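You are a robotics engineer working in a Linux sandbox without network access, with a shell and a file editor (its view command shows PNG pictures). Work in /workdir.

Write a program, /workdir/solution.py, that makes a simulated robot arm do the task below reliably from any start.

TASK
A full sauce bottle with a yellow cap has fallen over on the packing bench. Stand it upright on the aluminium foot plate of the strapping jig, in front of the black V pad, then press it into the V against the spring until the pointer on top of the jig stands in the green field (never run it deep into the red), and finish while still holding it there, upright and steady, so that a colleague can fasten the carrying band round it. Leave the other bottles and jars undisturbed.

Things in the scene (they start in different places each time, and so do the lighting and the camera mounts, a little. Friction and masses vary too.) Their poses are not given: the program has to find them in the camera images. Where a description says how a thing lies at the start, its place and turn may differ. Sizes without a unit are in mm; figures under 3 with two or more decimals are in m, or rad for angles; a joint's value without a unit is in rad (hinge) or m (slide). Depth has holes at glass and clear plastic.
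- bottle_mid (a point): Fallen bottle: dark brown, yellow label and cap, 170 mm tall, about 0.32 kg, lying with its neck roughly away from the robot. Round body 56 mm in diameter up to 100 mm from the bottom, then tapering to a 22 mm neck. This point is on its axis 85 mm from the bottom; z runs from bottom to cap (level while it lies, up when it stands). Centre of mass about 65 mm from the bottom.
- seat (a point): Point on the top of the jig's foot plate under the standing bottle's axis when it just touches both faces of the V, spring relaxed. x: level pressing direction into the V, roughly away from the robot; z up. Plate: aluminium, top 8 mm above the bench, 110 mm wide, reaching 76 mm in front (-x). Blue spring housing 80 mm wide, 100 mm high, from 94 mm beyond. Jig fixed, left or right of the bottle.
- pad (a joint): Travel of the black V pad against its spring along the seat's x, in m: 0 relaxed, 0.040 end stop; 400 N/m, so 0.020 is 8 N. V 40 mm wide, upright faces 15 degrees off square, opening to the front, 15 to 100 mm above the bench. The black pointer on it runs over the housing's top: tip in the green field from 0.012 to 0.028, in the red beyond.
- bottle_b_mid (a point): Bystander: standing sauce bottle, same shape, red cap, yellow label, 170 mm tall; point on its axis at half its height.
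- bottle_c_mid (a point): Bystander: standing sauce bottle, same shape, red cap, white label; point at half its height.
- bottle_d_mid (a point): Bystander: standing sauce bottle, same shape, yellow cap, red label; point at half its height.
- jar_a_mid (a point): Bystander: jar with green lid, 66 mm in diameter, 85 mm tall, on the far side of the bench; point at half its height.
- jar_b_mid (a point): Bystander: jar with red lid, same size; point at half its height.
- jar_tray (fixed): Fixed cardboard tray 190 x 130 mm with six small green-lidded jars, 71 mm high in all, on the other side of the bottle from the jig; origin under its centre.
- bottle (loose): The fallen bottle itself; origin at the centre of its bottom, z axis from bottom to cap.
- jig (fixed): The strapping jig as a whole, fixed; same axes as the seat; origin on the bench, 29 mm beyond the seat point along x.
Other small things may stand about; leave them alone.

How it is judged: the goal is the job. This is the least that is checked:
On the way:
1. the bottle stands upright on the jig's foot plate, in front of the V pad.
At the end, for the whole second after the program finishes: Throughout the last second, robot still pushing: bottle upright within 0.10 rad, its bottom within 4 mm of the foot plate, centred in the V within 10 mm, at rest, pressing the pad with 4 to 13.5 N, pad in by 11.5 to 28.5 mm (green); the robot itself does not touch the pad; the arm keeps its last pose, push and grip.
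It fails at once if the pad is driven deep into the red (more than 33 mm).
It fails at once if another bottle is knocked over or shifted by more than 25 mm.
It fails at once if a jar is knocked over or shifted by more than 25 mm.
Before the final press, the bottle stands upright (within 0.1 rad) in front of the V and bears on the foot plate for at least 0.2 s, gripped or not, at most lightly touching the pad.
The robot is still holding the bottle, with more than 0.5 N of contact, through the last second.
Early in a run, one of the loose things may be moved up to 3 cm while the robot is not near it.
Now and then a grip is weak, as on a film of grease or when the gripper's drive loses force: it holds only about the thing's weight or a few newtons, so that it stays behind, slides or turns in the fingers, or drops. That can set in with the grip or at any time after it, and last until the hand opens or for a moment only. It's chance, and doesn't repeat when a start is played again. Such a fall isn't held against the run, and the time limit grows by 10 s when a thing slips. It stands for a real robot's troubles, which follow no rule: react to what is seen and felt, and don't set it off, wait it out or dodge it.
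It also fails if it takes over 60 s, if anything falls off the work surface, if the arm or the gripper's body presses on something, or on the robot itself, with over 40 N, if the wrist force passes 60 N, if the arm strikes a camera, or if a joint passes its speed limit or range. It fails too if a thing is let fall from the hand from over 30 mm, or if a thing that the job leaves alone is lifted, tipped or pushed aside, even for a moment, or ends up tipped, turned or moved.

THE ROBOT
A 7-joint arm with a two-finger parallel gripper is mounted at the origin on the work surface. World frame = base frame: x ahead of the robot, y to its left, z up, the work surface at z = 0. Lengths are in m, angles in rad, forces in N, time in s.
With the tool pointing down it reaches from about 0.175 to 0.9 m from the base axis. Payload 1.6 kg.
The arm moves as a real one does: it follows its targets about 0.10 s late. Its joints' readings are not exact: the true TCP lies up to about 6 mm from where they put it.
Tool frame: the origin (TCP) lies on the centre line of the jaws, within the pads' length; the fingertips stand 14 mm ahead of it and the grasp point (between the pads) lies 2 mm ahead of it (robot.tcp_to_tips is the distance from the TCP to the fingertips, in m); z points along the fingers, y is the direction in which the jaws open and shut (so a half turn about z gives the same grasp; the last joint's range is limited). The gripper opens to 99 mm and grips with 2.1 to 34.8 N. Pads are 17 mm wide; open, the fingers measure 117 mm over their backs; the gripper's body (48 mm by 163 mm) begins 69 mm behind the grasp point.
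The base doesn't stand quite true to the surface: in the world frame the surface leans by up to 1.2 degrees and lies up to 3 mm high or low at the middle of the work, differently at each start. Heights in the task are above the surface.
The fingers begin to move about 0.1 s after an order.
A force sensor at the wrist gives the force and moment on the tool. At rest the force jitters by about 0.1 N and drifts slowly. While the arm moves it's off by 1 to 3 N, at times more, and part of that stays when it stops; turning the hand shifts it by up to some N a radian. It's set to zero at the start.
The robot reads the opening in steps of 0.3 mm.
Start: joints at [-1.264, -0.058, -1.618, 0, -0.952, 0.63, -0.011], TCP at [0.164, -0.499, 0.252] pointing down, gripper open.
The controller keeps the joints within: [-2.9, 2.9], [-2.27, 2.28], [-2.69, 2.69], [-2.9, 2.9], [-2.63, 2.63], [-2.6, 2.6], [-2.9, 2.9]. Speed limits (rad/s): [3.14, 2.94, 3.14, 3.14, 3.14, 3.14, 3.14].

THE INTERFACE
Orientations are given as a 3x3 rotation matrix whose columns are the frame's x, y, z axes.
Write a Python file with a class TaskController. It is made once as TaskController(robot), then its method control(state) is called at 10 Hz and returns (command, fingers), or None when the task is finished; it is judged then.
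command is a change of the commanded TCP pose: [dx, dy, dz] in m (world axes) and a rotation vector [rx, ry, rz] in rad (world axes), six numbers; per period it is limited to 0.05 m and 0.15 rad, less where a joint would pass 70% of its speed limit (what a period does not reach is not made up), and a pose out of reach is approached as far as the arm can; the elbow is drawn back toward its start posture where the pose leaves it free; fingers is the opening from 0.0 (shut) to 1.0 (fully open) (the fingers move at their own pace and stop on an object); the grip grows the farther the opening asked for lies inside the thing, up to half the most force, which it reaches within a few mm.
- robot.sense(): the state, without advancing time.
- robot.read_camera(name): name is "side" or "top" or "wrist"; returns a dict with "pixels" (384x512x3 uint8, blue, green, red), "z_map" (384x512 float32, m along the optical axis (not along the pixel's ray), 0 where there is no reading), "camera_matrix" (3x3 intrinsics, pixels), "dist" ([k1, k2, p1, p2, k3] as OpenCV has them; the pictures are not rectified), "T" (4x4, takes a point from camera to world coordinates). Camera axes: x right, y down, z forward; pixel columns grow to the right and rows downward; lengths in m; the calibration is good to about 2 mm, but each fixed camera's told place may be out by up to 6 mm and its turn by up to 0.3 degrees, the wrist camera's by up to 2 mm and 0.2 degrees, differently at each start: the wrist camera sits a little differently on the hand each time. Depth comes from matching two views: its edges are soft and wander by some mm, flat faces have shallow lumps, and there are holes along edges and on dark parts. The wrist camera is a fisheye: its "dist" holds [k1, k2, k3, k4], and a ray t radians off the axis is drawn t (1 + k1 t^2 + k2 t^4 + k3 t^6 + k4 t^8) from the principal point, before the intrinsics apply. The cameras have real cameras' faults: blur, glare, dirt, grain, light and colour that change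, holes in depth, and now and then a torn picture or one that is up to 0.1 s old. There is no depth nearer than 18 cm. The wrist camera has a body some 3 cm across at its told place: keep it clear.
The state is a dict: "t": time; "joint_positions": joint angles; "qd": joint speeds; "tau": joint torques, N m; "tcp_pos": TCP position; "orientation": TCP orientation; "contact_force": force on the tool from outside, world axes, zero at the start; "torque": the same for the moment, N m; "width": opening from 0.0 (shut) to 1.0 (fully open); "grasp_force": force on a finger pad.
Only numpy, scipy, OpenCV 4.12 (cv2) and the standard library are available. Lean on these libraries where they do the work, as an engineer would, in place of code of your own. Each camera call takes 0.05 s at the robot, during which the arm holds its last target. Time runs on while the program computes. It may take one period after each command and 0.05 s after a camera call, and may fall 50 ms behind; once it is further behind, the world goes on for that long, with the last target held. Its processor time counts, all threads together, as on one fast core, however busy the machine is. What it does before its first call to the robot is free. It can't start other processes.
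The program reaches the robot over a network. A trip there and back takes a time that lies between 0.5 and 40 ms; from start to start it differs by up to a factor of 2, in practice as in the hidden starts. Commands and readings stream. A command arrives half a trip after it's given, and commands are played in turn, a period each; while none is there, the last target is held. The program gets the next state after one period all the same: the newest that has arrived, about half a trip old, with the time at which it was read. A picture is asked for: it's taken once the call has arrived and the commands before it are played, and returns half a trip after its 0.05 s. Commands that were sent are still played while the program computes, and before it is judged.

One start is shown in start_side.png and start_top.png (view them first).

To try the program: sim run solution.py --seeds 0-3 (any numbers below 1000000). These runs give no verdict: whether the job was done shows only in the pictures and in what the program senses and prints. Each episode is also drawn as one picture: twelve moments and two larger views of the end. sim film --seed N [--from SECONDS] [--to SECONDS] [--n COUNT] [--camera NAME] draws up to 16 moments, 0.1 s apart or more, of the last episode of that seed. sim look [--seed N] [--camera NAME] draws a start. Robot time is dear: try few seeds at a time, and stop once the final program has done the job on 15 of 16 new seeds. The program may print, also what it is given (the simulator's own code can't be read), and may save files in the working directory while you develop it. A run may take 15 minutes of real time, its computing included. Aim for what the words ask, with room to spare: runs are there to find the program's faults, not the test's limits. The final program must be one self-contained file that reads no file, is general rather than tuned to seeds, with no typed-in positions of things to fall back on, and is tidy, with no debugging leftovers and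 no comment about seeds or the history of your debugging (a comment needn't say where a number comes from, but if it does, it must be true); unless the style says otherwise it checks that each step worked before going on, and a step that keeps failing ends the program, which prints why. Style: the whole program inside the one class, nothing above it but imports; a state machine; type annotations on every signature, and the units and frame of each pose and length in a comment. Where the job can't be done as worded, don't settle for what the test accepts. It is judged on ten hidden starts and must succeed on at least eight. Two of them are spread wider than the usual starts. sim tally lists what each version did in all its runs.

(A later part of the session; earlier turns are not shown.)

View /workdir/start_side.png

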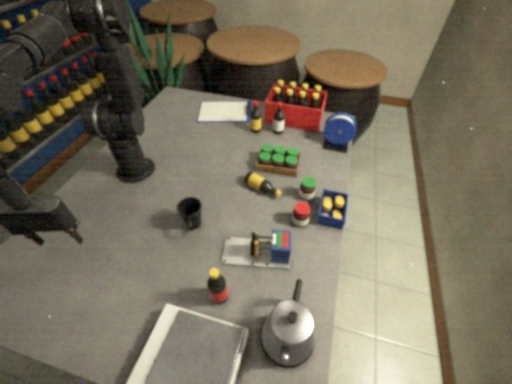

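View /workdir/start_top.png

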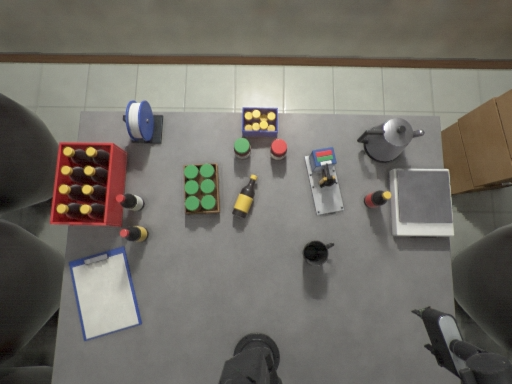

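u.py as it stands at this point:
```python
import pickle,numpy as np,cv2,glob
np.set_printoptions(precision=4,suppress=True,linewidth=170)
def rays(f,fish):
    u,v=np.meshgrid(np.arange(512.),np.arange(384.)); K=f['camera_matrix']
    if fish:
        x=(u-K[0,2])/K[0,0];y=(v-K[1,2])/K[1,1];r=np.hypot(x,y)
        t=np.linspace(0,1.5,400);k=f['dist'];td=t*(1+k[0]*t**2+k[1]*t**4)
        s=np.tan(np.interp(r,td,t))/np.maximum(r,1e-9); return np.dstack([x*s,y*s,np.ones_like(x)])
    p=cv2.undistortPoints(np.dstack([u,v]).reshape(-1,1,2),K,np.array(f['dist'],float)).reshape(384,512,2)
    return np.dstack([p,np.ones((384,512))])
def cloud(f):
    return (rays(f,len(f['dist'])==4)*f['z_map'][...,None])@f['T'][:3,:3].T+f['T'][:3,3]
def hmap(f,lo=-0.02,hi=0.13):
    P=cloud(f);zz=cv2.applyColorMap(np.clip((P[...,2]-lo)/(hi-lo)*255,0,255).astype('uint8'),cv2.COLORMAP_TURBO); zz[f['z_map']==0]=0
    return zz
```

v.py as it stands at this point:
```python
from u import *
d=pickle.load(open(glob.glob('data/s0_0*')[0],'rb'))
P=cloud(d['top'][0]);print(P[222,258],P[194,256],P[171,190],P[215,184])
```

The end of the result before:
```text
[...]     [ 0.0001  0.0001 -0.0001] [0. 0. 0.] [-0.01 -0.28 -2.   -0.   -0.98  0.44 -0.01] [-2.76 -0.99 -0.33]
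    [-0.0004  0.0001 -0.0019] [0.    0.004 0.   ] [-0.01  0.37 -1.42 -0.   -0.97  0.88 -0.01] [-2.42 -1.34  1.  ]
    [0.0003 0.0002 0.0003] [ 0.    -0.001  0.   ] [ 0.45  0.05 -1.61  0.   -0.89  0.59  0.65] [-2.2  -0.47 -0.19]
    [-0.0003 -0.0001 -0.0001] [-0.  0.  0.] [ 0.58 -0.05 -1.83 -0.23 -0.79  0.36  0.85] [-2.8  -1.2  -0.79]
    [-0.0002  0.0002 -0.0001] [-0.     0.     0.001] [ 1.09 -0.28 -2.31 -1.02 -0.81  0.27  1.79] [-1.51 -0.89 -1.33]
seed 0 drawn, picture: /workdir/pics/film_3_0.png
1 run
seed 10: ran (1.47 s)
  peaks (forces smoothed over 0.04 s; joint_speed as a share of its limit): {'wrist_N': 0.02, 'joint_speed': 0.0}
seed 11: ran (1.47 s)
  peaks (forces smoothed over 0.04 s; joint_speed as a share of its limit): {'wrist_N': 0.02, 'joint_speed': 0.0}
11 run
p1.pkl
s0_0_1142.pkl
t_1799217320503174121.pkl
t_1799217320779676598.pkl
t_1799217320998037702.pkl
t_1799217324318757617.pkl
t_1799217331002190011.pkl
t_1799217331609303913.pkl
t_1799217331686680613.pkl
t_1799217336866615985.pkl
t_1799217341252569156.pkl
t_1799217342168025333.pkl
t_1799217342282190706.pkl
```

```bash
cd /workdir; cat > v.py <<'E'
from u import *
from scipy.optimize import least_squares
from scipy.spatial.transform import Rotation as Ro
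log,pics=pickle.load(open('data/p1.pkl','rb'))
cv2.imwrite('pics/v.png',np.vstack([np.hstack([p['wrist']['pixels'],hmap(p['wrist']),p['side']['pixels']]) for p in pics[1:]]))
ims=[pickle.load(open(f,'rb'))['top'][0]['pixels'] for f in sorted(glob.glob('data/t_*')+glob.glob('data/s0*'))]
cv2.imwrite('pics/t.png',np.vstack([np.hstack([cv2.resize(i[80:330,70:450],None,fx=1.4,fy=1.4) for i in ims[k:k+3]]) for k in range(0,12,3)]))
Q=np.array([s['joint_positions'] for s in log]);P=np.array([s['tcp_pos'] for s in log]);R=np.array([s['orientation'] for s in log])
import itertools
ax={'z':[0,0,1],'y':[0,1,0]}
for sg in itertools.product([1,-1],repeat=7):
    A=np.array([ax[a] for a in 'zyyzyyz'])*np.array(sg)[:,None]
    Rs=[np.tile(np.eye(3),(len(Q),1,1))]
    for j in range(7): Rs.append(Rs[-1]@Ro.from_rotvec(Q[:,j:j+1]*A[j]).as_matrix())
    E=Rs[-1].transpose(0,2,1)@R
    if E.std(0).max()<.02:
        print(sg,E.std(0).max(),E.mean(0))
        M=np.concatenate(Rs,2).reshape(-1,24);w=np.linalg.lstsq(M,P.ravel(),rcond=1e-6)[0];print(w.reshape(8,3),(M@w-P.ravel()).std())
E
python3 v.py
```

View /workdir/pics/v.png

View /workdir/pics/t.png

```text
(1, 1, -1, 1, -1, 1, 1) 2.5884257711725653e-16 [[ 1. -0.  0.]
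 [-0.  1. -0.]
 [ 0. -0.  1.]]
[[ 0.      0.      0.1395]
 [-0.      0.0045  0.1395]
 [ 0.      0.0045  0.3605]
 [ 0.      0.0045  0.2339]
 [ 0.     -0.0025  0.2339]
 [-0.     -0.0025  0.1323]
 [-0.     -0.0025  0.1422]
 [ 0.      0.      0.1422]] 4.4392675251064927e-16
```

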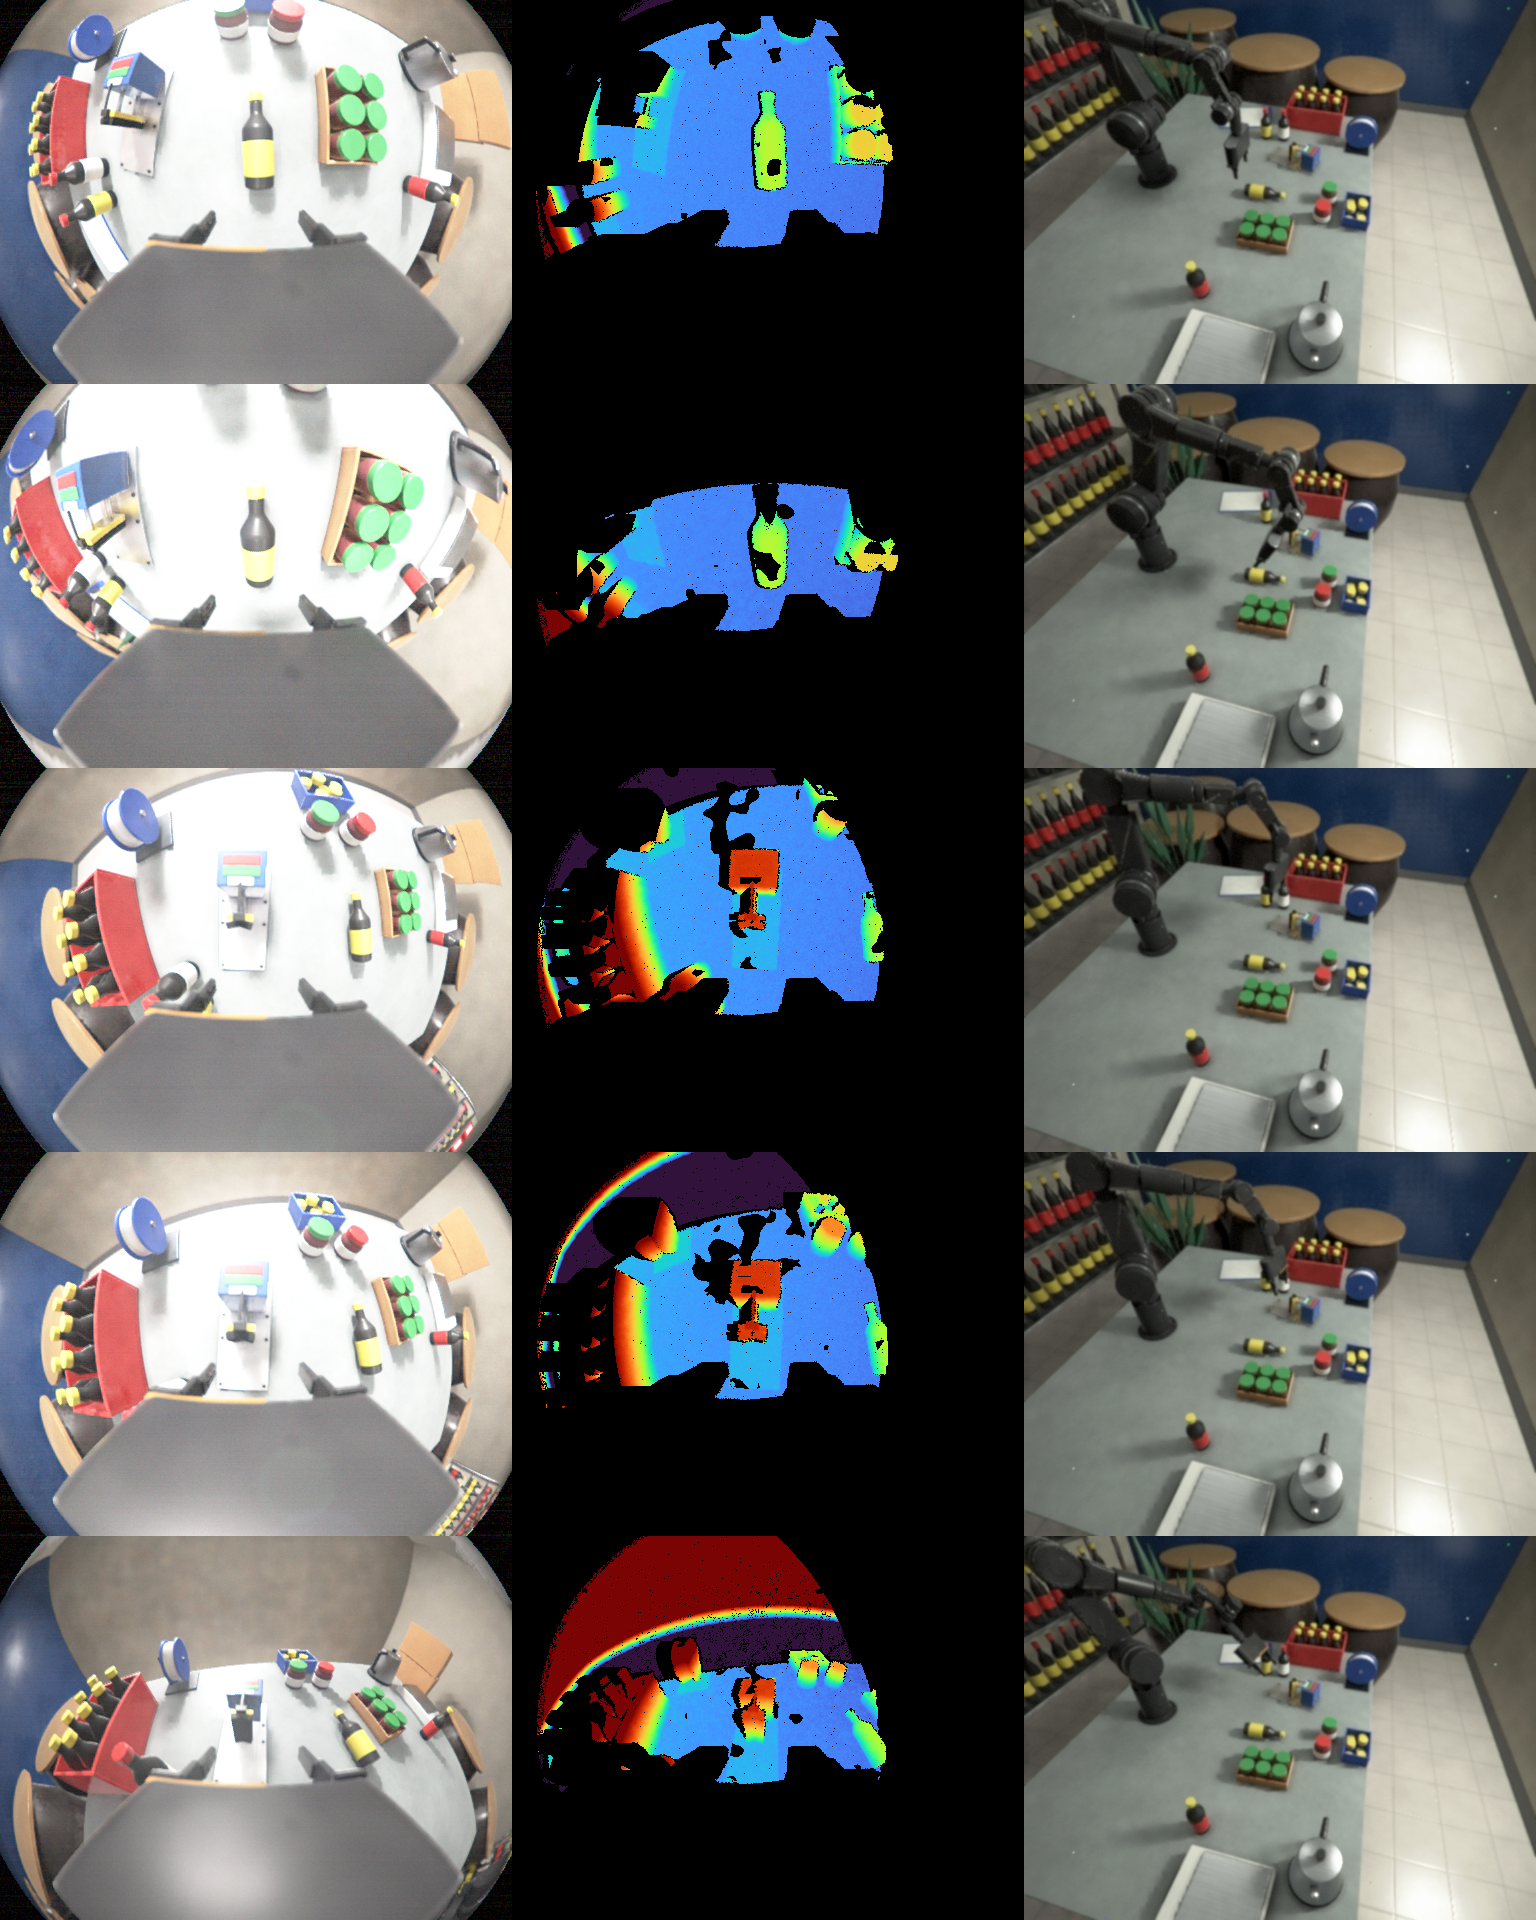

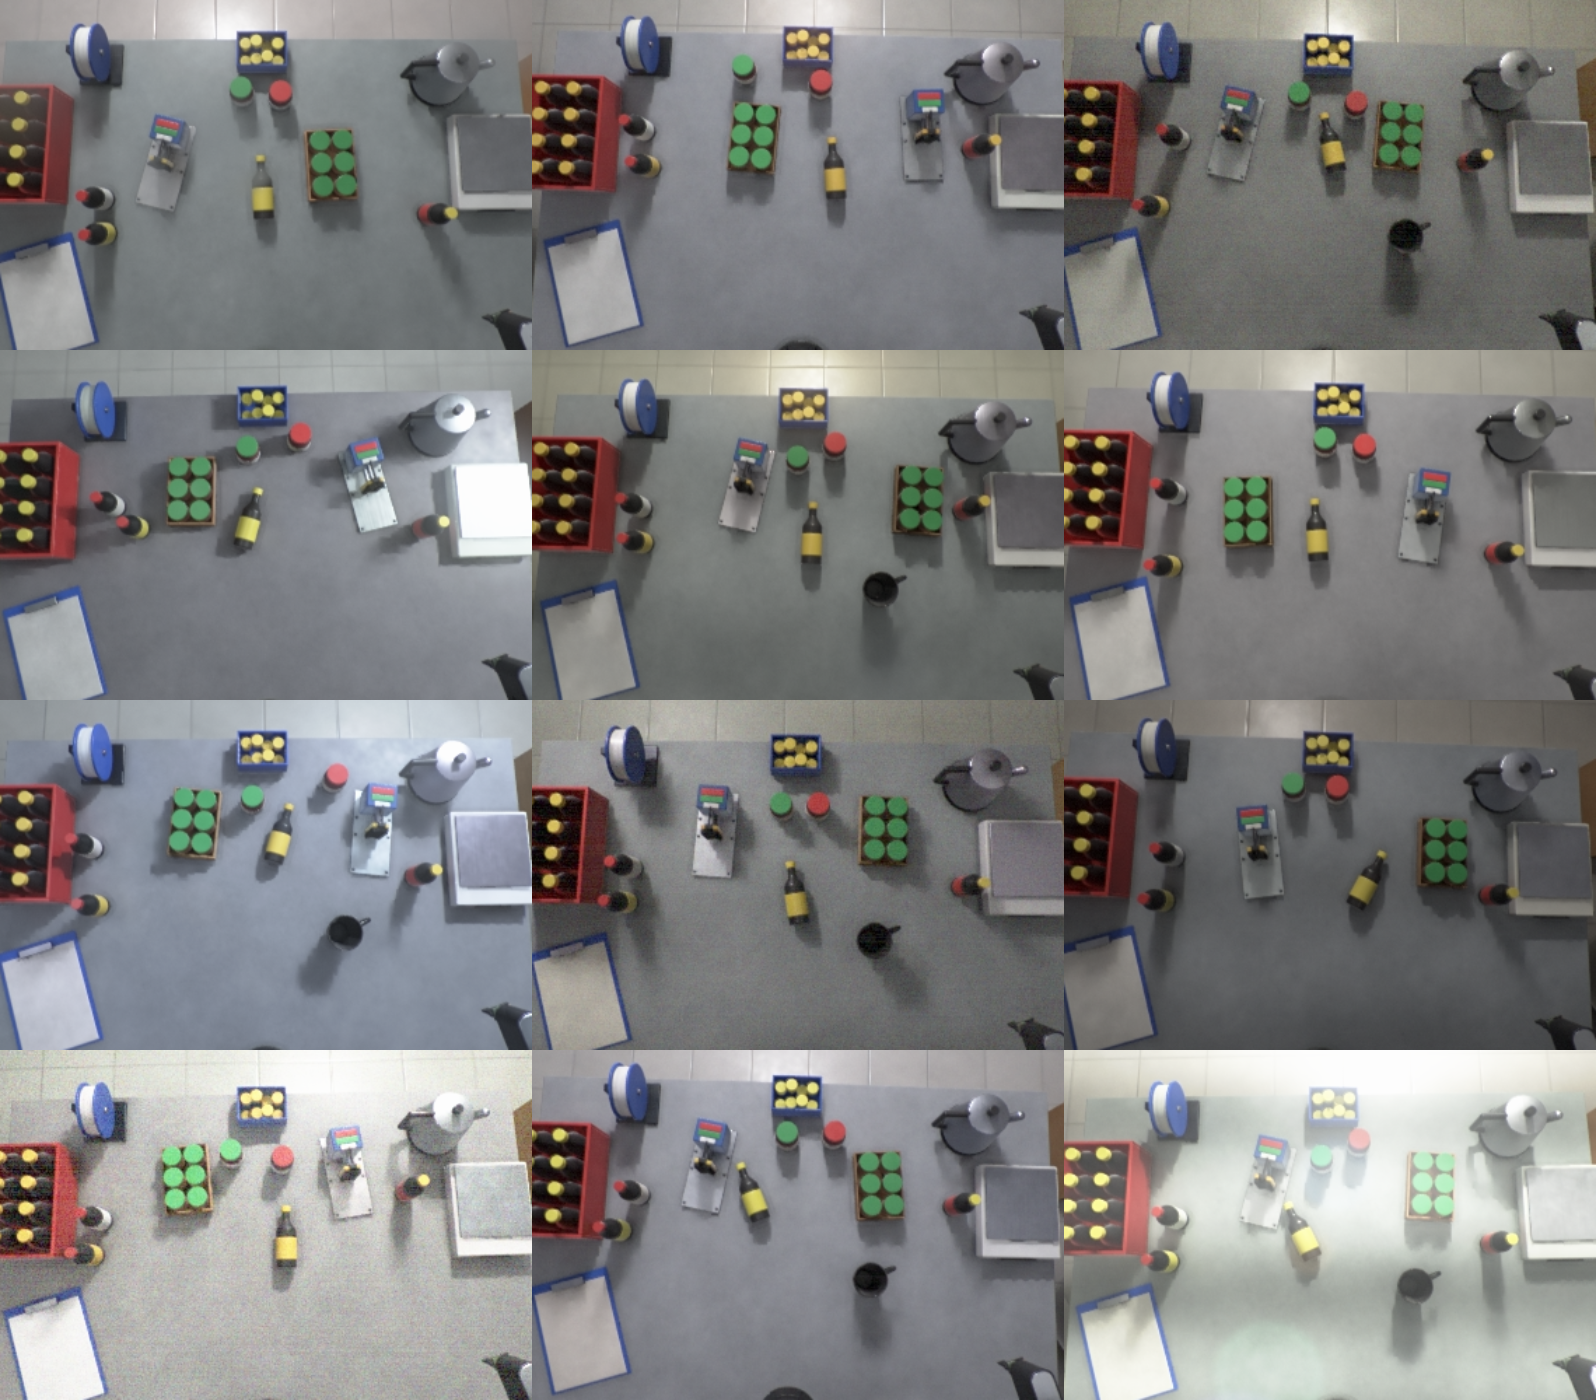

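```bash
cd /workdir; cat > kin.py <<'E'
import numpy as np,cv2
AX=np.array([[0,0,1],[0,1,0],[0,-1,0],[0,0,1],[0,-1,0],[0,1,0],[0,0,1]],float)
OFF=np.array([[0,0,.279],[0,0,.3605],[0,.0135,0],[0,-.0075,.4678],[0,0,.1323],[0,0,0],[0,0,.2844]])
OFF=np.array([[0,0,.279],[0,0,.3605],[0,.0135,0],[0,-.0075,.4678],[0,0,.1323],[0,0,0],[0,0,.2844]])
Q0=np.array([-1.264,-0.058,-1.618,0,-0.952,0.63,-0.011])
LIM=np.array([2.9,2.27,2.69,2.9,2.63,2.6,2.9])
rot=lambda v:cv2.Rodrigues(np.asarray(v,float))[0]
from scipy.spatial.transform import Rotation as Ro
rv=lambda R:Ro.from_matrix(R).as_rotvec()
def fk(q):
    R=np.eye(3);p=np.zeros(3);O=[];A=[]
    for j in range(7):
        O.append(p);A.append(R@AX[j]);R=R@rot(AX[j]*q[j]);p=p+R@OFF[j]
    O=np.array(O);A=np.array(A)
    return p,R,np.vstack([np.cross(A,p-O).T,A.T]),O
def step(q,p,R,k=.1,it=3):
    for i in range(it):
        pp,RR,J,_=fk(q);e=np.r_[p-pp,rv(R@RR.T)]
        Ji=J.T@np.linalg.inv(J@J.T+1e-4*np.eye(6))
        q=q+Ji@e+(k*(np.eye(7)-np.linalg.pinv(J)@J)@(Q0-q) if i==0 else 0)
    return q
def tool(yaw,pitch,roll=0):
    return Ro.from_euler('ZYZ',[yaw,np.pi-pitch,roll]).as_matrix()
E
cat > v.py <<'E'
from u import *
from kin import *
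log,pics=pickle.load(open('data/p1.pkl','rb'))
print(max(abs(fk(s['joint_positions'])[0]-s['tcp_pos']).max() for s in log))
for k in (0,.01,.02,.05,.1,.2,.5,1):
    q=log[0]['joint_positions'];E=[]
    for s in log:
        q=step(q,s['tcp_pos'],s['orientation'],k);E.append(q-s['joint_positions'])
    print(k,np.abs(E).max(0))
for s in log[::3]:
    q=s['joint_positions'];J=fk(q)[2];n=np.linalg.svd(J)[2][-1];n*=np.sign(n[5])
    print(round(s['t'],2),q,round(n@(Q0-q),3),s['contact_force'],s['torque'])
E
python3 v.py
```

```text
0.00011220782521537132
0 [0.0029 0.0037 0.0031 0.0003 0.0129 0.011  0.0021]
0.01 [0.0094 0.0135 0.011  0.0007 0.0442 0.0382 0.0074]
0.02 [0.0156 0.0223 0.0183 0.0011 0.0732 0.0633 0.0122]
0.05 [0.0323 0.0435 0.0364 0.0027 0.1476 0.1265 0.0241]
0.1 [0.0536 0.0664 0.0573 0.0053 0.237  0.2007 0.0376]
0.2 [0.0788 0.0886 0.0791 0.0092 0.3367 0.2811 0.0515]
0.5 [0.0987 0.1029 0.0945 0.0129 0.412  0.3405 0.0611]
1 [0.1003 0.104  0.0957 0.0132 0.4181 0.3452 0.0618]
0.0 [-1.2643 -0.0576 -1.6177  0.0001 -0.952   0.6297 -0.0113] 0.0 [0. 0. 0.] [-0.0015 -0.001  -0.0022]
0.3 [-1.2483 -0.0699 -1.6278  0.0001 -0.9567  0.6269 -0.0181] 0.0 [-1.0756 -0.5063  0.4055] [-0.0368  0.0445  0.002 ]
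0.6 [-1.1633 -0.1299 -1.6752  0.0001 -0.9803  0.6154 -0.0443] -0.0 [-1.5626 -0.4099 -0.154 ] [-0.0213  0.0219 -0.0009]
0.9 [-1.0158 -0.2035 -1.7281  0.0001 -1.0108  0.6047 -0.0717] -0.001 [-1.7061 -0.7295 -0.6006] [ 0.0016  0.0307 -0.0083]
1.2 [-0.8363 -0.2501 -1.756   0.0001 -1.0318  0.6015 -0.0862] -0.002 [-0.2152  1.1643 -0.684 ] [ 0.0139  0.0295 -0.0018]
1.5 [-0.6813 -0.2574 -1.7558  0.     -1.0369  0.6041 -0.0918] -0.002 [-1.1961  1.2551 -0.2325] [ 0.0285  0.0457 -0.0053]
1.8 [-0.6014 -0.2483 -1.7451  0.0001 -1.0356  0.6085 -0.0948] -0.001 [-1.9094  0.1609 -0.3429] [ 0.0102  0.0414 -0.0069]
2.1 [-0.5952 -0.2455 -1.7431  0.0001 -1.0347  0.6093 -0.0951] -0.001 [-1.8083 -0.1168 -0.4476] [-0.0047  0.0588 -0.0178]
2.58 [-0.5902 -0.2468 -1.746  -0.0001 -1.0345  0.6073 -0.0951] -0.001 [-1.8633 -0.6821  0.1994] [-0.0408  0.0543 -0.0194]
2.88 [-0.5189 -0.2775 -1.8013 -0.0001 -1.0381  0.579  -0.092 ] -0.001 [-1.8466 -1.6272  0.2263] [-0.0283  0.0674 -0.0081]
3.18 [-0.3762 -0.315  -1.8876 -0.0001 -1.0381  0.5311 -0.0763] -0.001 [-2.6344 -1.4069 -0.6171] [-0.0309  0.0896 -0.0186]
3.48 [-0.2036 -0.3219 -1.9595 -0.0001 -1.0208  0.4828 -0.0481] -0.001 [-2.5533  0.4687 -0.7237] [-0.0114  0.089  -0.0236]
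3.78 [-0.0661 -0.2964 -1.9942 -0.0001 -0.9944  0.4498 -0.0239] -0.0 [-2.5562 -1.1622  0.5643] [-0.0153  0.0875 -0.0206]
4.08 [-0.0147 -0.2775 -2.0011 -0.0001 -0.9804  0.4381 -0.0147] 0.0 [-2.7469 -0.9356 -0.2637] [-0.007   0.0879 -0.0259]
4.38 [-0.0143 -0.2772 -2.0011 -0.0001 -0.9797  0.4377 -0.0143] 0.0 [-2.7624 -0.9901 -0.3303] [-0.029   0.0899 -0.0223]
4.87 [-0.0142 -0.2151 -1.9489 -0.0003 -0.9755  0.4778 -0.0133] -0.003 [-3.1927 -1.7058  0.119 ] [-0.048   0.1098 -0.0226]
5.17 [-0.0118  0.053  -1.7231 -0.0022 -0.9677  0.6428 -0.0107] -0.004 [-3.6393 -2.8912 -0.57  ] [-0.0499 -0.038  -0.0131]
5.47 [-0.0102  0.3124 -1.4833 -0.0036 -0.9675  0.8252 -0.0091] 0.001 [-2.8564 -1.1013  0.8138] [-0.0294 -0.1894 -0.0153]
5.77 [-0.0093  0.3732 -1.4207 -0.0041 -0.9698  0.8787 -0.0089] 0.003 [-2.5131 -1.2761  0.928 ] [-0.0343 -0.1876 -0.0177]
6.24 [-0.0082  0.37   -1.421  -0.0043 -0.9701  0.8796 -0.0075] 0.001 [-2.6781 -1.3387  0.7246] [-0.0492 -0.1949  0.007 ]
6.54 [ 0.0288  0.323  -1.4555  0.0171 -0.9673  0.8428  0.0533] -0.001 [-3.597  -2.5599  0.7149] [-0.0657 -0.169   0.0079]
6.84 [ 0.1378  0.2072 -1.5307  0.0523 -0.9523  0.7547  0.2159] -0.009 [-1.9061 -1.8588  1.3571] [-0.0427 -0.0877 -0.0075]
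7.14 [ 0.2935  0.1027 -1.5908  0.0518 -0.9225  0.6602  0.4325] -0.011 [-3.1326  0.101   1.9565] [-0.0107  0.0117 -0.0114]
7.44 [ 0.4229  0.0572 -1.6109  0.0154 -0.8937  0.6028  0.6071] -0.006 [-3.1059  0.6171 -0.491 ] [ 0.0033  0.0614 -0.0165]
7.74 [ 0.4537  0.053  -1.6122  0.0004 -0.8857  0.5904  0.6526] -0.002 [-2.3442 -0.3314 -0.3635] [-0.0074  0.073  -0.0216]
8.22 [ 0.4532  0.0541 -1.6131 -0.002  -0.8845  0.5871  0.6548] -0.001 [-2.8758 -0.3976  0.3999] [-0.02    0.0907 -0.0204]
8.52 [ 0.5087  0.0005 -1.718  -0.1005 -0.8399  0.473   0.7329] 0.022 [-3.224  -0.1522 -0.2187] [-0.0133  0.1705 -0.0306]
8.82 [ 0.5756 -0.0474 -1.8314 -0.2242 -0.7929  0.3625  0.8436] 0.059 [-2.6959 -0.3924 -1.5758] [ 0.0337  0.2706 -0.0232]
9.12 [ 0.5769 -0.0455 -1.8308 -0.2292 -0.7907  0.3581  0.8495] 0.062 [-2.7953 -1.1966 -0.7855] [ 0.0037  0.2659 -0.0346]
9.59 [ 0.6045 -0.0718 -1.8676 -0.2735 -0.7873  0.3327  0.8996] 0.08 [-1.2647 -1.0718 -0.1846] [ 0.0269  0.2587 -0.0299]
9.89 [ 0.7445 -0.1804 -2.0231 -0.4904 -0.78    0.2541  1.1467] 0.185 [-3.0531 -0.9545 -1.1937] [ 0.0359  0.3492 -0.0335]
10.19 [ 0.9466 -0.2686 -2.2074 -0.812  -0.7843  0.2327  1.5255] 0.376 [-2.4235  0.1781 -1.3446] [ 0.0734  0.4767 -0.0341]
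10.49 [ 1.0737 -0.2836 -2.3077 -1.0044 -0.7976  0.267   1.7647] 0.48 [-1.5844 -1.0153 -2.0195] [ 0.1011  0.5445 -0.0308]
10.79 [ 1.0859 -0.2798 -2.3137 -1.0239 -0.8059  0.2704  1.793 ] 0.492 [-1.7532 -1.0646 -1.4971] [ 0.0943  0.5121 -0.0335]
```

```bash
cd /workdir; cat > v.py <<'E'
from u import *
from kin import *
def path(way):
    q=Q0.copy();p,R,_,_=fk(q);Q=[];ends=[]
    for p1,R1 in way:
        p1=np.array(p1);r=rv(R1@R.T);n=25
        for u in np.linspace(0,1,n+1)[1:]:
            q=step(q,p+u*(p1-p),rot(r*u)@R,0.002);Q.append(q)
        p,R=p1,R1;ends.append(q)
    return np.array(Q),ends
for al in (25,35,45):
  a=np.radians(al);print('alpha',al)
  for (bx,by,byaw,sx,sy,jy) in [(.5,0,0,.56,.27,-.25),(.55,.1,.45,.58,.2,-.3),(.5,-.08,-.45,.52,.26,.1),(.52,0,-.3,.55,-.3,.3),(.6,0,-.3,.6,-.3,0),(.45,0,.4,.5,-.22,-.3),(.5,0,0,.5,.34,-.4)]:
    c=np.array([np.cos(jy),np.sin(jy),0]);S=np.array([sx,sy,.075])
    Q,e=path([(S+[0,0,.12]-.05*c,tool(jy,0)),([bx,by,.15],tool(byaw,-a)),([bx,by,.03],tool(byaw,-a)),([bx,by,.12],tool(byaw,-a)),(S-.04*c+[0,0,.04],tool(jy,np.pi/2-a)),(S+.02*c,tool(jy,np.pi/2-a))])
    O=fk(e[-1])[3]
    print(np.round(e[2],2),np.round(e[-1],2),'dq',np.abs(np.diff(Q[100:125],axis=0)).max().round(2),'J5',O[4].round(2),'J6',O[5].round(2),'s',np.linalg.svd(fk(e[-1])[2])[1][-1].round(3))
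E
python3 v.py
cat > v2.py <<'E'
from u import *
log,pics=pickle.load(open('data/p1.pkl','rb'))
a=[cv2.resize(pics[i]['wrist']['pixels'][y:y+160,180:320],None,fx=4,fy=4,interpolation=cv2.INTER_CUBIC) for i,y in((3,60),(4,90),(1,60))]
b=[cv2.resize(hmap(pics[i]['wrist'])[y:y+160,180:320],None,fx=4,fy=4,interpolation=cv2.INTER_NEAREST) for i,y in((3,60),(4,90),(1,60))]
cv2.imwrite('pics/v.png',np.vstack([np.hstack(a),np.hstack(b)]))
E
python3 v2.py
```

View /workdir/pics/v.png

```text
alpha 25
[-0.01  0.45 -1.54 -0.   -0.87  0.72 -0.01] [ 0.92  0.23 -2.21 -1.57 -0.6   0.38  2.35] dq 0.15 J5 [0.23 0.32 0.28] J6 [0.33 0.33 0.2 ] s 0.21
[ 0.23  0.57 -1.38 -0.09 -0.83  0.79 -0.2 ] [ 0.79  0.18 -2.28 -1.64 -0.59  0.35  2.37] dq 0.17 J5 [0.25 0.27 0.28] J6 [0.35 0.27 0.2 ] s 0.19
[-0.24  0.45 -1.54  0.09 -0.86  0.72  0.19] [ 0.76 -0.07 -2.53 -2.06 -0.34  0.33  2.48] dq 0.18 J5 [0.19 0.2  0.28] J6 [0.28 0.24 0.2 ] s 0.117
[-0.08  0.48 -1.5   0.09 -0.86  0.73  0.2 ] [-1.05  0.29 -2.09  1.41 -0.67  0.44 -2.3 ] dq 0.15 J5 [ 0.22 -0.36  0.28] J6 [ 0.32 -0.37  0.2 ] s 0.236
[-0.07  0.66 -1.25  0.1  -0.81  0.85  0.22] [-0.86  0.21 -2.22  1.82 -0.51  0.28 -2.37] dq 0.21 J5 [ 0.26 -0.27  0.27] J6 [ 0.36 -0.3   0.2 ] s 0.171
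[ 0.1   0.32 -1.71 -0.13 -0.89  0.64 -0.27] [-0.65 -0.29 -2.71  2.44 -0.3   0.19 -2.65] dq 0.34 J5 [ 0.17 -0.11  0.27] J6 [ 0.27 -0.15  0.2 ] s 0.071
[-0.01  0.44 -1.54 -0.   -0.86  0.73 -0.01] [ 1.13  0.36 -2.01 -1.28 -0.71  0.53  2.32] dq 0.13 J5 [0.18 0.42 0.28] J6 [0.28 0.43 0.2 ] s 0.247
alpha 35
[-0.01  0.59 -1.39 -0.   -0.89  0.87 -0.01] [ 0.87  0.15 -2.16 -1.33 -0.59  0.27  2.08] dq 0.14 J5 [0.25 0.32 0.33] J6 [0.35 0.32 0.24] s 0.204
[ 0.25  0.71 -1.23 -0.12 -0.86  0.95 -0.19] [ 0.74  0.1  -2.22 -1.38 -0.58  0.23  2.07] dq 0.16 J5 [0.28 0.27 0.32] J6 [0.38 0.26 0.24] s 0.181
[-0.26  0.59 -1.39  0.11 -0.89  0.87  0.18] [ 0.74 -0.14 -2.46 -1.64 -0.35  0.16  2.05] dq 0.18 J5 [0.21 0.21 0.32] J6 [0.31 0.24 0.24] s 0.097
[-0.1   0.62 -1.35  0.12 -0.89  0.88  0.19] [-0.98  0.22 -2.05  1.21 -0.66  0.33 -2.07] dq 0.14 J5 [ 0.25 -0.35  0.33] J6 [ 0.35 -0.36  0.24] s 0.24
[-0.09  0.8  -1.09  0.13 -0.83  1.02  0.21] [-0.82  0.15 -2.14  1.48 -0.5   0.14 -2.  ] dq 0.19 J5 [ 0.28 -0.28  0.32] J6 [ 0.39 -0.3   0.24] s 0.15
[ 0.12  0.46 -1.58 -0.16 -0.92  0.78 -0.25] [-0.58 -0.38 -2.62  1.75 -0.12  0.11 -1.92] dq 0.18 J5 [ 0.2  -0.11  0.32] J6 [ 0.3  -0.16  0.24] s 0.039
[-0.01  0.59 -1.4  -0.   -0.89  0.88 -0.01] [ 1.08  0.28 -1.99 -1.12 -0.7   0.43  2.13] dq 0.12 J5 [0.21 0.41 0.33] J6 [0.3  0.42 0.24] s 0.249
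alpha 45
[-0.01  0.73 -1.25 -0.01 -0.92  1.03 -0.01] [ 0.79  0.12 -2.07 -1.03 -0.6   0.2   1.74] dq 0.13 J5 [0.29 0.31 0.37] J6 [0.38 0.31 0.28] s 0.208
[ 0.26  0.85 -1.08 -0.14 -0.87  1.11 -0.19] [ 0.67  0.07 -2.13 -1.04 -0.58  0.16  1.7 ] dq 0.15 J5 [0.31 0.26 0.37] J6 [0.41 0.25 0.28] s 0.187
[-0.27  0.73 -1.25  0.14 -0.91  1.02  0.18] [ 0.72 -0.14 -2.33 -1.04 -0.45  0.04  1.45] dq 0.17 J5 [0.25 0.23 0.37] J6 [0.34 0.24 0.28] s 0.109
[-0.11  0.76 -1.21  0.14 -0.91  1.04  0.19] [-0.9   0.17 -1.98  0.97 -0.66  0.27 -1.79] dq 0.13 J5 [ 0.29 -0.35  0.37] J6 [ 0.38 -0.35  0.28] s 0.248
[-0.1   0.95 -0.93  0.16 -0.84  1.2   0.21] [-0.75  0.14 -2.02  1.02 -0.52  0.08 -1.51] dq 0.18 J5 [ 0.33 -0.29  0.37] J6 [ 0.42 -0.3   0.28] s 0.156
[ 0.14  0.6  -1.45 -0.19 -0.94  0.91 -0.24] [-0.58 -0.32 -2.44  0.66 -0.43 -0.1  -0.84] dq 0.15 J5 [ 0.24 -0.15  0.38] J6 [ 0.33 -0.17  0.28] s 0.061
[-0.01  0.73 -1.25 -0.01 -0.92  1.03 -0.01] [ 1.    0.22 -1.95 -0.93 -0.69  0.36  1.92] dq 0.12 J5 [0.25 0.4  0.37] J6 [0.33 0.41 0.28] s 0.25
```

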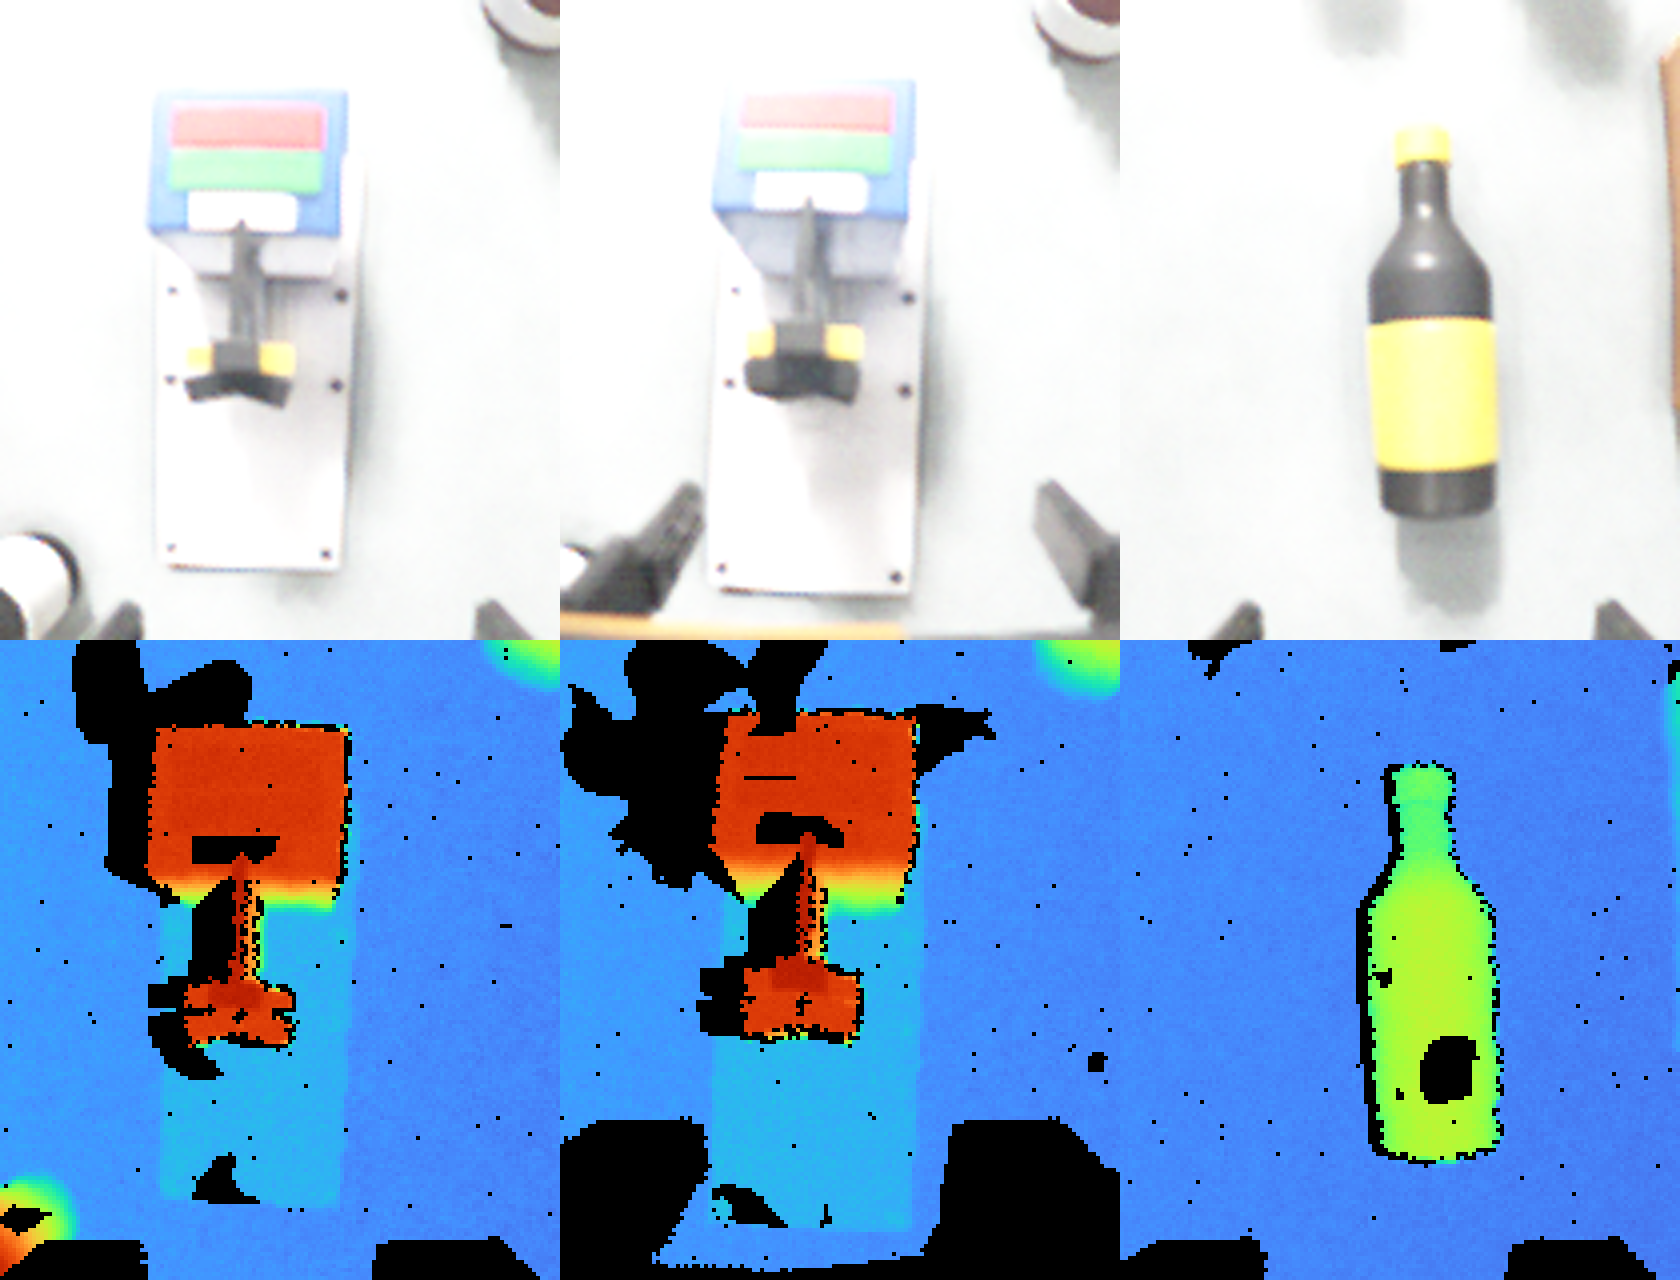

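```bash
cd /workdir; cat >> u.py <<'E'
def proj(f,P):
    sh=P.shape[:-1];C=(P.reshape(-1,3)-f['T'][:3,3])@f['T'][:3,:3];K=f['camera_matrix'];d=np.array(f['dist'],float)
    if len(d)==4: uv=cv2.fisheye.projectPoints(C[:,None],np.zeros(3),np.zeros(3),K,d)[0]
    else: uv=cv2.projectPoints(C,np.zeros(3),np.zeros(3),K,d)[0]
    return uv.reshape(*sh,2).astype('f4')
E
cat > v.py <<'E'
from u import *
log,pics=pickle.load(open('data/p1.pkl','rb'))
out=[]
for i in (3,4,1):
    f=pics[i]['wrist'];P=cloud(f);ok=(f['z_map']>0)&(abs(P[...,2])<.015)&(np.linalg.norm(P[...,:2]-f['T'][:2,3],axis=-1)<.3)&(P[...,0]<.75)
    Q=P[ok];A=np.c_[Q[:,:2],np.ones(len(Q))];m=np.ones(len(Q),bool)
    for t in(.006,.004,.002,.002): w=np.linalg.lstsq(A[m],Q[m,2])[0];m=abs(A@w-Q[:,2])<t
    print(w,(A@w-Q[:,2])[m].std(),m.mean())
    H=P[...,2]-P[...,:2]@w[:2]-w[2]
    if i!=1:
        near=np.linalg.norm(P[...,:2]-[.665,.24],axis=-1)<.025
        print('top',np.median(H[near&(H>.08)]),'plate',np.median(H[np.linalg.norm(P[...,:2]-[.51,.27],axis=-1)<.025]))
        c=np.array([.62,.25]);yaw=-.25;h=.1
    else:
        c=np.array([.51,0]);yaw=0.03;h=.04;print('bottle',np.percentile(H[(np.linalg.norm(P[...,:2]-[.48,0],axis=-1)<.025)],[50,90]))
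    a,b=np.meshgrid(np.arange(400,-400,-1)*.00025,np.arange(240,-240,-1)*.00025,indexing='ij')
    X=c[0]+a*np.cos(yaw)-b*np.sin(yaw);Y=c[1]+a*np.sin(yaw)+b*np.cos(yaw)
    uv=proj(f,np.dstack([X,Y,w[0]*X+w[1]*Y+w[2]+h]))
    im=cv2.remap(f['pixels'],uv,None,cv2.INTER_CUBIC)
    im=(255*(im/255.)**2).astype('uint8')
    for k in range(0,800,40): im[k,::6]=0
    for k in range(0,480,40): im[::6,k]=0
    out.append(im)
cv2.imwrite('pics/v.png',np.hstack(out))
E
python3 v.py
```

View /workdir/pics/v.png

```text
[0.0053 0.0145 0.0013] 0.0009254150660634424 0.8938012553259724
top 0.10177803045078536 plate 0.008060900785754306
[0.0055 0.0158 0.001 ] 0.000881755699293716 0.9168973365319555
top 0.10175121808989966 plate 0.007799954551737902
[0.0041 0.0115 0.003 ] 0.0008627182298186068 0.9344882315199405
bottle [0.2806 0.2806]
```

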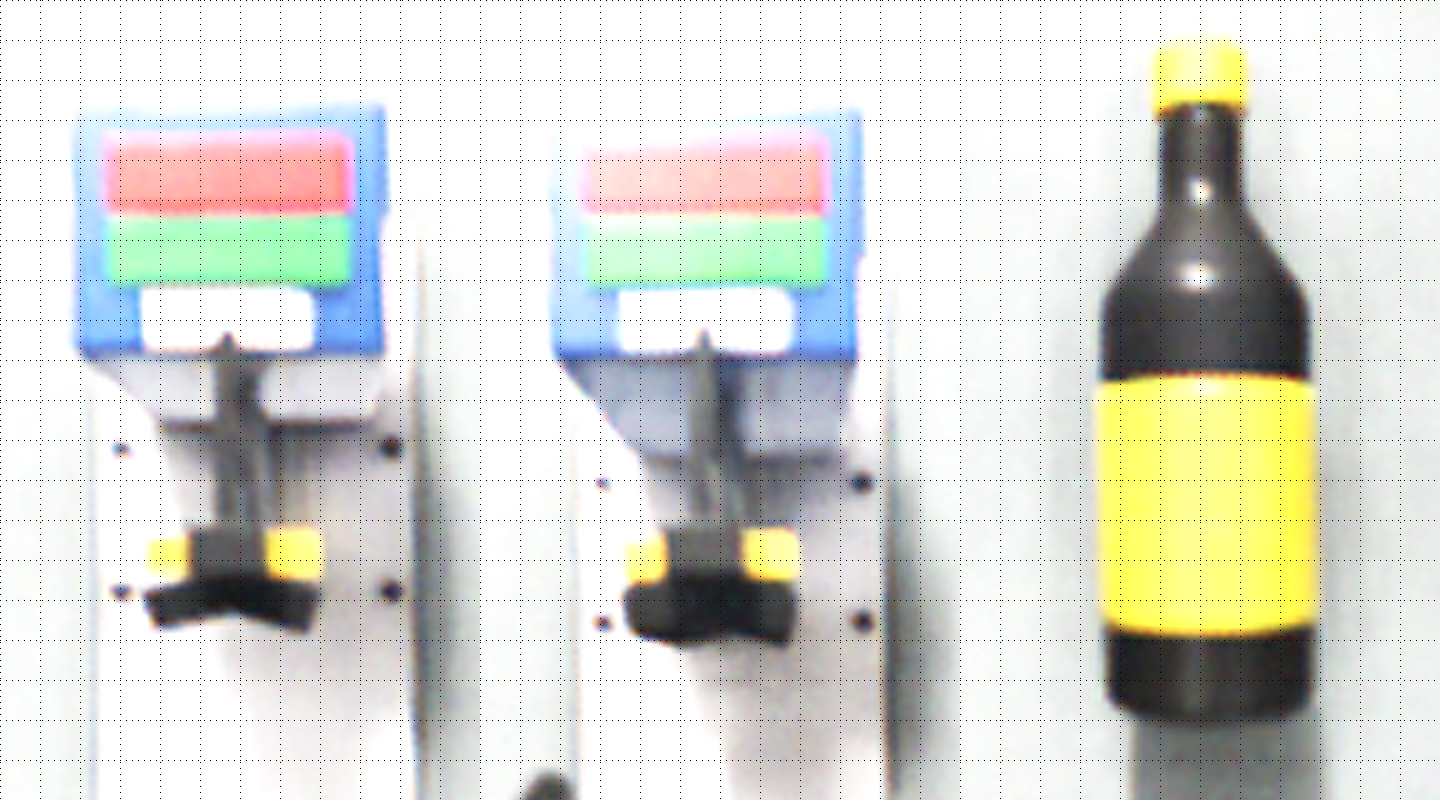

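```bash
cd /workdir; cat > v.py <<'E'
from u import *
fs=[pickle.load(open(f,'rb'))['top'][0] for f in sorted(glob.glob('data/t_*')+glob.glob('data/s0*'))]
ims=[hmap(f,-.02,.2) for f in fs]
cv2.imwrite('pics/t.png',np.vstack([np.hstack([cv2.resize(i[80:330,70:450],None,fx=1.4,fy=1.4) for i in ims[k:k+3]]) for k in range(0,12,3)]))
E
python3 v.py
```

View /workdir/pics/t.png

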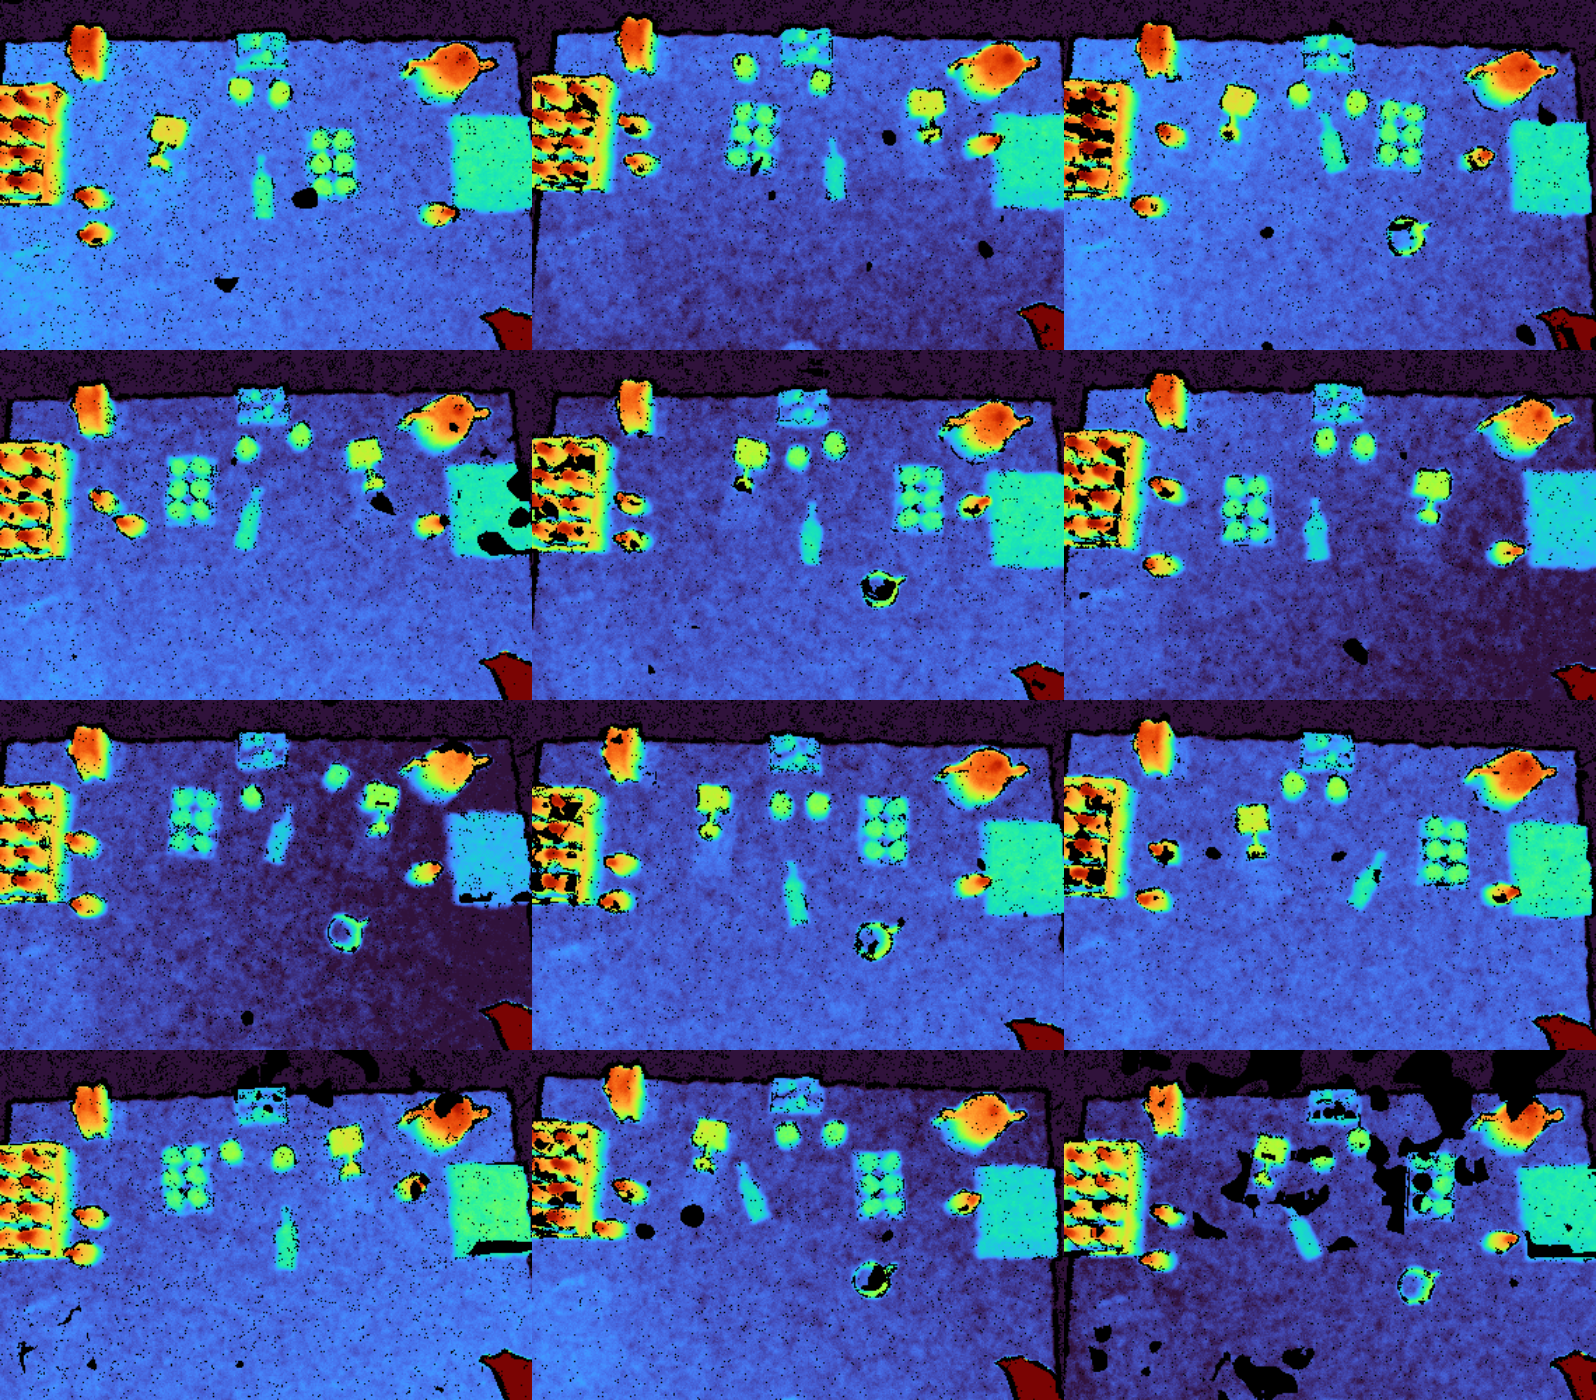

